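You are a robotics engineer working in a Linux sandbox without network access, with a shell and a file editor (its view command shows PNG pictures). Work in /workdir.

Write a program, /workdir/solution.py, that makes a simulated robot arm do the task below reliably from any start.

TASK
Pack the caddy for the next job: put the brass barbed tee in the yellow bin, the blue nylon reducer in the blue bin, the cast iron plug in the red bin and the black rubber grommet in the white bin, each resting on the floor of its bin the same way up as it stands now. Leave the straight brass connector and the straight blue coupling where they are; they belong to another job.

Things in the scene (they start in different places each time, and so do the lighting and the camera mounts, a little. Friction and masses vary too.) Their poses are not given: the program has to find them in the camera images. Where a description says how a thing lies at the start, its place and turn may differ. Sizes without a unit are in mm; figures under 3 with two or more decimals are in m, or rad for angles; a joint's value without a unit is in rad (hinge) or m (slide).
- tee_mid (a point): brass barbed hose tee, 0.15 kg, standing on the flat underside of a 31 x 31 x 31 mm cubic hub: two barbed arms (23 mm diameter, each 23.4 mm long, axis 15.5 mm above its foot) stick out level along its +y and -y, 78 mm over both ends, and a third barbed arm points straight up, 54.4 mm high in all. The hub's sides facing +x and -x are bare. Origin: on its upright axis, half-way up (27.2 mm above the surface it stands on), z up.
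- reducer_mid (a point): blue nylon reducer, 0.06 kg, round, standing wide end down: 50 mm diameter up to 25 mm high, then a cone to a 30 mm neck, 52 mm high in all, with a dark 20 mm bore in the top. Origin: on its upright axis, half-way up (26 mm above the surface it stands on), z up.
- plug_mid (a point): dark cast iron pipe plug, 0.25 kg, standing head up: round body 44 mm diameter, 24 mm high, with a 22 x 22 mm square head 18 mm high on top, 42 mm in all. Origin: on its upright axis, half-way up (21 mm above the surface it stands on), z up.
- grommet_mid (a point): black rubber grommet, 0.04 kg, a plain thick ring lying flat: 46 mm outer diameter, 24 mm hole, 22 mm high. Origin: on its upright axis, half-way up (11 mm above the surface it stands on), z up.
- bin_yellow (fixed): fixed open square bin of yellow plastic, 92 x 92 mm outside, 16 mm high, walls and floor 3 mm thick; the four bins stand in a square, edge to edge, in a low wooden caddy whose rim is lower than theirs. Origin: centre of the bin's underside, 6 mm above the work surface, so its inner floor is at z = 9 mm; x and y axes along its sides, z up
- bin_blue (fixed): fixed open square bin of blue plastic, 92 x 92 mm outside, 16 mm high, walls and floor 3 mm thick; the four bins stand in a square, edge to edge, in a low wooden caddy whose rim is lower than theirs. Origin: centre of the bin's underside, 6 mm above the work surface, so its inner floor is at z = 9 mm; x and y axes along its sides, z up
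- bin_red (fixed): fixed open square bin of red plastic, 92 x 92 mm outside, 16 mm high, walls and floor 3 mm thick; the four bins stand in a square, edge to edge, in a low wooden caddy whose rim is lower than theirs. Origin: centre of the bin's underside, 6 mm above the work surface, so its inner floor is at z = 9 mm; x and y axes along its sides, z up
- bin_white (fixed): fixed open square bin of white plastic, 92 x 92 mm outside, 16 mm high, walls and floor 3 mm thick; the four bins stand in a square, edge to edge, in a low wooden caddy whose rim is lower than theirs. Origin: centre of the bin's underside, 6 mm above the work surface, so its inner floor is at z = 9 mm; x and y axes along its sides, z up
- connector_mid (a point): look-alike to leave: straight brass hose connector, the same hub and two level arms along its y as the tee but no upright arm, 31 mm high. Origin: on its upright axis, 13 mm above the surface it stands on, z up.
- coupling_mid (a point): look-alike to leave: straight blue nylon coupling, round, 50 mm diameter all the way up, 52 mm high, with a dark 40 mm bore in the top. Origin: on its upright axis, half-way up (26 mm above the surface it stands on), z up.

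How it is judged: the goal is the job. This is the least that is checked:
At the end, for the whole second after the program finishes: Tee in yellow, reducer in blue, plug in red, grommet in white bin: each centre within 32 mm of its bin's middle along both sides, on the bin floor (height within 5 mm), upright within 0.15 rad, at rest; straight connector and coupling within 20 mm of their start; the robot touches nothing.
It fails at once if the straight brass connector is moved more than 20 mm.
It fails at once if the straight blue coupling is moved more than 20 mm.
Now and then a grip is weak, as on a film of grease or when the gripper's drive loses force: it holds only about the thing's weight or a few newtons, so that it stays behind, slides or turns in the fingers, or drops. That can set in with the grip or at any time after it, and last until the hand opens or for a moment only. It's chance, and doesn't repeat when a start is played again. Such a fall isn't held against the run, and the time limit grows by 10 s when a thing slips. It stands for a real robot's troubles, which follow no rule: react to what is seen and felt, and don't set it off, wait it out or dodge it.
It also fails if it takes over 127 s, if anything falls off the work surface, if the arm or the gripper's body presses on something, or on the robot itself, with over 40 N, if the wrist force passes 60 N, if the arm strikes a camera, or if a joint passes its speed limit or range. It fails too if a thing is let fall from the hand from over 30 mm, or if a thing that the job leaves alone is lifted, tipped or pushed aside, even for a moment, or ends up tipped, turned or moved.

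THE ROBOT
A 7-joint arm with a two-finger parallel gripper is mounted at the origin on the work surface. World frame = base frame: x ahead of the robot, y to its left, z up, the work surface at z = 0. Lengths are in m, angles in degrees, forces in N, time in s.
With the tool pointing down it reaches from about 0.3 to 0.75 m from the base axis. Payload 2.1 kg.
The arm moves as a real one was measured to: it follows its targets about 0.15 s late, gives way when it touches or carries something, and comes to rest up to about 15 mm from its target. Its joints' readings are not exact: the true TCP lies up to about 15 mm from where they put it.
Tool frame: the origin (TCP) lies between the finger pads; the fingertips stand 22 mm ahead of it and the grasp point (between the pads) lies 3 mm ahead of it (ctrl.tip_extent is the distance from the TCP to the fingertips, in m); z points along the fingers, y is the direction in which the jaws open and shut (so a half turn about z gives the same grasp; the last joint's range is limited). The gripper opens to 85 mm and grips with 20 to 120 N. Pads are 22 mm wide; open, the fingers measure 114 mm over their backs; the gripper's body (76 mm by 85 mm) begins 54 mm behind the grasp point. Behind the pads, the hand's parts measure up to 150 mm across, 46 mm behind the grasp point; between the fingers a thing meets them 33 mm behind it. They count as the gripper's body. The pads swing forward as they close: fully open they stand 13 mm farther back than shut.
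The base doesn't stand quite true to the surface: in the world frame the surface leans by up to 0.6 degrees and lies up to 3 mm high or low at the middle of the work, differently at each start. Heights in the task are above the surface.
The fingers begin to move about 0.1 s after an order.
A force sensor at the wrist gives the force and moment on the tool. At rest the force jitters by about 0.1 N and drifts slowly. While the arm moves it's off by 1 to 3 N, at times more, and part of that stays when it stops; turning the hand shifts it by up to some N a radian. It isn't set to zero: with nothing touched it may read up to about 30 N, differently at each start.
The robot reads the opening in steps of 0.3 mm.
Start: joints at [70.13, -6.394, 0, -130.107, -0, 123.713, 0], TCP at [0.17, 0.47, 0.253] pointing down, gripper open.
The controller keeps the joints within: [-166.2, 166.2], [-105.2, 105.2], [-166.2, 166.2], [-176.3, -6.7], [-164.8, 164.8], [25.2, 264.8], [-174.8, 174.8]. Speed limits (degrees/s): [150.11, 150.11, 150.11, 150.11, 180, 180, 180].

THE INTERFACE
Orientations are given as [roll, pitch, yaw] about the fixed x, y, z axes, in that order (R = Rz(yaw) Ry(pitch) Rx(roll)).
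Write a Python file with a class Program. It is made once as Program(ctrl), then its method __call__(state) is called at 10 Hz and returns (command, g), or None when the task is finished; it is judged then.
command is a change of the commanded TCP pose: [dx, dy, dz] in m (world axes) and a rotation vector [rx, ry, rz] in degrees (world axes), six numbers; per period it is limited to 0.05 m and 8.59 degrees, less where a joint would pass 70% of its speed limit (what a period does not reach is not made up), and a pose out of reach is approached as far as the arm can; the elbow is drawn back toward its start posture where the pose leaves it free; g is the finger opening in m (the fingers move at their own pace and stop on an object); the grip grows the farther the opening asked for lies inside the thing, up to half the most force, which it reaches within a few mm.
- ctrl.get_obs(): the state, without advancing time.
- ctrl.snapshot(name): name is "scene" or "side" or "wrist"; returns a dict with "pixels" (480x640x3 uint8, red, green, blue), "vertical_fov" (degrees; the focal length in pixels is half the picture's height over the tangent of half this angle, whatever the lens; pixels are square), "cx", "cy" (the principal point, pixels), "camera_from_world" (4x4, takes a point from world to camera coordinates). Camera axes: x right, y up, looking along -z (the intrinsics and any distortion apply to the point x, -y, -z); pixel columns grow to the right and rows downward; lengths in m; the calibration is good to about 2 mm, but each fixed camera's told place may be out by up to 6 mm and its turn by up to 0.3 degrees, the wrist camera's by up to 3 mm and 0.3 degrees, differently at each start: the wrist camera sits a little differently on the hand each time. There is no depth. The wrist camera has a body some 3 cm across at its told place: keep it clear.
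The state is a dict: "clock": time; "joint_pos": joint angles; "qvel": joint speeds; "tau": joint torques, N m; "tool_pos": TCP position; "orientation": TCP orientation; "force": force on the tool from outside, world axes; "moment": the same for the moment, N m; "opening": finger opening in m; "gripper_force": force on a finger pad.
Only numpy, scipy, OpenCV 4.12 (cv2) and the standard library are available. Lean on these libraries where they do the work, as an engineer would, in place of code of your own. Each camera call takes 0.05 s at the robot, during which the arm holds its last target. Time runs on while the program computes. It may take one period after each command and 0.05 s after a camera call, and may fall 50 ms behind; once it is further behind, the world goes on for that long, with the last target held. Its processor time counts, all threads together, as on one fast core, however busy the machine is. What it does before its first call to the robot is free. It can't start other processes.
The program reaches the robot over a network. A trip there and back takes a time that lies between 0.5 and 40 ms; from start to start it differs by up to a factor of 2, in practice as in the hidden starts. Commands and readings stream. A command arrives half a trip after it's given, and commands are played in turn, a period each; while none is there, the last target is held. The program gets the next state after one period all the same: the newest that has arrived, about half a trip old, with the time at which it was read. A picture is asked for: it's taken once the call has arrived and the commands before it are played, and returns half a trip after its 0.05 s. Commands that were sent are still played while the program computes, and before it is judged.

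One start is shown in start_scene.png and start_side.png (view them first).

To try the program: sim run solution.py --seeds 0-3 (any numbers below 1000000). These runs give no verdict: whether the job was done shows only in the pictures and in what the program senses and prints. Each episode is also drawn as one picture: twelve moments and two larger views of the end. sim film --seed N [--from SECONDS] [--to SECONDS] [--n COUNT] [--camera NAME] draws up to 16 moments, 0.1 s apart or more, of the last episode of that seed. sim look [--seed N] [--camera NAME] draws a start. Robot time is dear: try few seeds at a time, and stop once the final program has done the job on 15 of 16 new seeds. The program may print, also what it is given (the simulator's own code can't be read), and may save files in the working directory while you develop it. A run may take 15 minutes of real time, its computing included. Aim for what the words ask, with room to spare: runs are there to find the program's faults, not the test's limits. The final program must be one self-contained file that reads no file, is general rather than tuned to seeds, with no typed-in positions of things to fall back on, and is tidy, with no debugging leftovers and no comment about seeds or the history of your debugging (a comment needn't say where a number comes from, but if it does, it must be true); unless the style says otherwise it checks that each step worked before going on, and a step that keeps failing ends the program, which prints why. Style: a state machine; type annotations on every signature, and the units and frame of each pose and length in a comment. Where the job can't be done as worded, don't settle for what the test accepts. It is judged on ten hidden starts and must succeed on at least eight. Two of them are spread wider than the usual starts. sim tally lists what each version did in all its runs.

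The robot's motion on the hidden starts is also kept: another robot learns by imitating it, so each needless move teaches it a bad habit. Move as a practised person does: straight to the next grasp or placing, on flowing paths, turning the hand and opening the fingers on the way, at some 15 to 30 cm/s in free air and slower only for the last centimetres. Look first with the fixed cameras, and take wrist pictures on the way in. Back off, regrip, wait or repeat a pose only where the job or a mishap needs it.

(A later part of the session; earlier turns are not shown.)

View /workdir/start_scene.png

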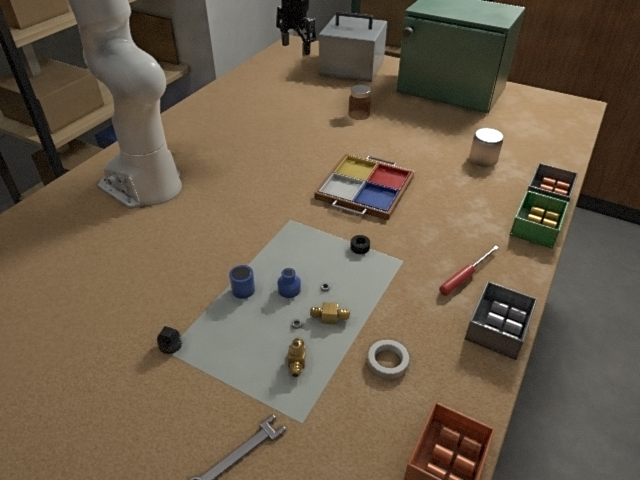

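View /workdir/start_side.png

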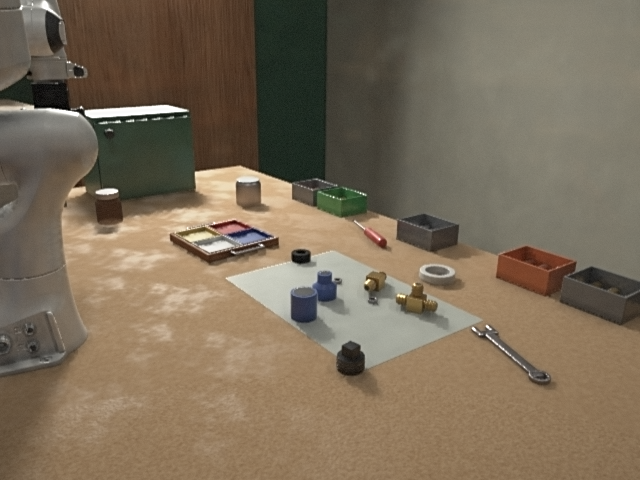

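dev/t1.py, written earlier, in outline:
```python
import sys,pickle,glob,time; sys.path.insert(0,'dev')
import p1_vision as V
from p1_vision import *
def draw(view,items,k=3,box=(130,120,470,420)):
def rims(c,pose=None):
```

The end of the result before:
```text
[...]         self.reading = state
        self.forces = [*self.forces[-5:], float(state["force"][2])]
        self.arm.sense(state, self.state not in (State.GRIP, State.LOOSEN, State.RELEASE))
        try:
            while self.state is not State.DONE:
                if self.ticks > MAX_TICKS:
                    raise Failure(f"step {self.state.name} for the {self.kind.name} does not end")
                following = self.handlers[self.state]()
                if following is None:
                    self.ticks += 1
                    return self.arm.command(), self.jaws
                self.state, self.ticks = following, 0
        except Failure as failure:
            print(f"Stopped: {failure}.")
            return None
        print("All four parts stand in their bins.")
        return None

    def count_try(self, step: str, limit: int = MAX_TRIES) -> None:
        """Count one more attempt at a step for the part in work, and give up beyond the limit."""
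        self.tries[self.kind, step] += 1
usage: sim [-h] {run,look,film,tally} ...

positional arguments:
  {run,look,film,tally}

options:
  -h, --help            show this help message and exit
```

```bash
cd /workdir && cat dev/grab.py; sim run dev/grab.py --seeds 16-39 | tail -3; ls data | wc -l; export OMP_NUM_THREADS=1 OPENBLAS_NUM_THREADS=1; python dev/t1.py 16
```

```text
import numpy as np, pickle, time, os
class Program:
    def __init__(s, ctrl):
        s.c=ctrl
        d={n:ctrl.snapshot(n) for n in ("scene","side","wrist")}
        d['obs']=ctrl.get_obs()
        n=len([f for f in os.listdir('/workdir/data') if f.startswith('start')])
        pickle.dump(d,open('/workdir/data/start%03d.pkl'%n,'wb'))
        np.set_printoptions(precision=4,suppress=True)
        if n==0:
            print(d['obs'], ctrl.tip_extent, [a for a in dir(ctrl) if not a.startswith('_')])
            for k in ("scene","side","wrist"):
                print({a:b for a,b in d[k].items() if a!='pixels'})
    def __call__(s,st):
        return None
seed 39: ran (1.5 s)
  peaks (forces smoothed over 0.04 s; joint_speed as a share of its limit): {'wrist_N': 0.04, 'joint_speed': 0.0}
24 run
42
016 0.09 0.65 cad 14.4  | 2.97 3.97 swap-margin 2.98 other 0.00 | 1.87 1.84 swap-margin 0.84 other 0.00 | 1.71 2.62 swap-margin 1.07 other 0.00 gap 83
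017 0.11 0.64 cad 13.4  | 3.25 3.75 swap-margin 3.17 other 0.00 | 2.66 1.77 swap-margin 0.85 other 0.00 | 2.17 2.71 swap-margin 1.35 other 0.00 gap 88
018 0.08 0.66 cad 13.3  | 2.78 3.64 swap-margin 4.32 other 1.46 | 1.97 1.69 swap-margin 0.55 other 0.00 | 1.91 2.92 swap-margin 1.13 other 0.00 gap 86
019 0.07 0.66 cad 12.0  | 3.25 3.80 swap-margin 3.02 other 0.00 | 1.68 2.15 swap-margin 0.85 other 0.00 | 2.04 2.30 swap-margin 1.22 other 0.00 gap 82
020 0.08 0.72 cad 15.0  | 3.52 3.56 swap-margin 2.36 other 0.00 | 1.72 1.04 swap-margin 0.62 other 0.00 | 2.24 2.93 swap-margin 1.16 other 0.00 gap 94
021 0.07 0.65 cad 12.0  | 3.34 3.12 swap-margin 2.26 other 0.00 | 1.94 2.11 swap-margin 0.69 other 0.00 | 1.65 2.78 swap-margin 1.38 other 0.00 gap 90
022 0.11 0.67 cad 9.9  | 2.99 3.66 swap-margin 4.64 other 1.54 | 2.14 1.72 swap-margin 0.88 other 0.00 | 1.94 2.74 swap-margin 0.97 other 0.00 gap 81
023 0.08 0.57 cad 13.5  | 2.94 3.29 swap-margin 2.67 other 0.00 | 1.49 1.70 swap-margin 0.85 other 0.00 | 1.19 2.06 swap-margin 0.98 other 0.00 gap 85
024 0.08 0.65 cad 13.6  | 3.17 3.45 swap-margin 2.60 other 0.00 | 1.98 2.05 swap-margin 0.67 other 0.00 | 1.82 2.91 swap-margin 1.01 other 0.00 gap 81
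025 0.08 0.68 cad 15.5  | 2.55 2.73 swap-margin 2.70 other 0.00 | 1.66 2.00 swap-margin 0.78 other 0.00 | 2.26 2.79 swap-margin 0.84 other 0.00 gap 105
026 0.07 0.63 cad 15.1  | 3.13 3.39 swap-margin 2.42 other 0.00 | 2.37 1.90 swap-margin 0.74 other 0.00 | 2.33 2.93 swap-margin 1.21 other 0.00 gap 90
027 0.07 0.53 cad 12.3  | 3.28 3.23 swap-margin 2.35 other 0.00 | 1.54 2.10 swap-margin 0.68 other 0.00 | 2.60 2.76 swap-margin 1.24 other 0.00 gap 116
data/start028.pkl NO CADDY
029 0.08 0.56 cad 13.8  | 2.97 3.13 swap-margin 2.75 other 0.00 | 1.35 1.46 swap-margin 0.76 other 0.00 | 1.90 2.25 swap-margin 1.34 other 0.00 gap 98
030 0.07 0.63 cad 15.7  | 3.24 3.74 swap-margin 2.74 other 0.00 | 2.13 2.08 swap-margin 0.85 other 0.00 | 2.15 2.19 swap-margin 1.05 other 0.00 gap 82
031 0.07 0.46 cad 13.7  | 3.17 3.71 swap-margin 2.99 other 0.00 | 1.09 1.54 swap-margin 0.71 other 0.00 | 2.14 2.48 swap-margin 0.99 other 0.00 gap 80
032 0.08 0.61 cad 13.9  | 2.92 3.90 swap-margin 3.32 other 0.00 | 2.02 1.78 swap-margin 0.83 other 0.00 | 2.20 2.69 swap-margin 1.48 other 0.00 gap 96
033 0.07 0.47 cad 13.1  | 2.30 3.20 swap-margin 3.71 other 0.90 | 0.70 1.52 swap-margin 0.64 other 0.00 | 1.17 2.07 swap-margin 1.02 other 0.00 gap 85
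034 0.08 0.50 cad 12.7  | 2.66 2.56 swap-margin 1.92 other 0.00 | 0.64 1.12 swap-margin 0.56 other 0.00 | 1.64 2.21 swap-margin 0.93 other 0.00 gap 88
035 0.07 0.59 cad 13.9  | 3.43 4.02 swap-margin 2.90 other 0.00 | 1.67 1.63 swap-margin 0.61 other 0.00 | 2.16 2.91 swap-margin 1.15 other 0.00 gap 76
036 0.07 0.58 cad 14.6  | 3.04 3.54 swap-margin 3.10 other 0.00 | 1.19 1.92 swap-margin 0.73 other 0.00 | 1.90 2.07 swap-margin 0.86 other 0.00 gap 94
037 0.07 0.58 cad 14.2  | 2.85 3.71 swap-margin 2.69 other 0.00 | 1.94 1.99 swap-margin 0.81 other 0.00 | 2.05 2.77 swap-margin 0.99 other 0.00 gap 72
038 0.08 0.42 cad 14.3  | 3.47 2.89 swap-margin 2.23 other 0.00 | 0.25 1.00 swap-margin 0.63 other 0.00 | 1.56 2.21 swap-margin 1.27 other 0.00 gap 97
039 0.07 0.45 cad 12.6  | 1.70 2.96 swap-margin 2.80 other 0.00 | 0.32 0.84 swap-margin 0.52 other 0.00 | 1.76 1.84 swap-margin 1.07 other 0.00 gap 114
```

```bash
cd /workdir && export OMP_NUM_THREADS=1 OPENBLAS_NUM_THREADS=1; python - <<'E'
import sys; sys.path.insert(0,'dev')
from t1 import *
ims=[]
for n in (28,38,39):
    d=pickle.load(open(f'data/start{n:03d}.pkl','rb'));vs=[View.of(d[c]) for c in ('scene','side')]
    print(n,[[(np.array(patches(v,c,.07))*1e3).round().tolist() for c in ('red','blue','yellow')] for v in vs] if n==28 else '')
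    c=find_caddy(vs[0]) or find_caddy(vs[1]);print(c and c.pose[:3,3])
    p=find_parts(*vs,c) if c else {}
    ims.append(np.vstack([draw(v,[(k.name[:4],k.shape.visible_edges(x.pose,v.eye)[0][::4]) for k,x in p.items()],2,(120,140,480,440)) for v in vs]))
cv2.imwrite('pics/w.png',np.hstack(ims))
E
```

View /workdir/pics/w.png

```text
28 [[[[481.0, 332.0, 22.0], [784.0, 41.0, 22.0], [289.0, 656.0, 22.0], [664.0, 368.0, 22.0]], [[613.0, 383.0, 22.0], [559.0, -67.0, 22.0], [466.0, -133.0, 22.0], [445.0, -340.0, 22.0]], [[478.0, -286.0, 22.0], [550.0, 47.0, 22.0]]], [[[487.0, 281.0, 22.0], [763.0, 23.0, 22.0], [319.0, 698.0, 22.0]], [[601.0, 362.0, 22.0], [481.0, -115.0, 22.0]], [[508.0, 392.0, 22.0], [463.0, -298.0, 22.0], [538.0, 23.0, 22.0]]]]
[5.47956404e-01 3.30457094e-01 7.19667540e-11]
38 
[4.72133242e-01 1.95724566e-01 1.69822960e-11]
39 
[6.01443397e-01 2.03047215e-01 5.70259271e-11]
```

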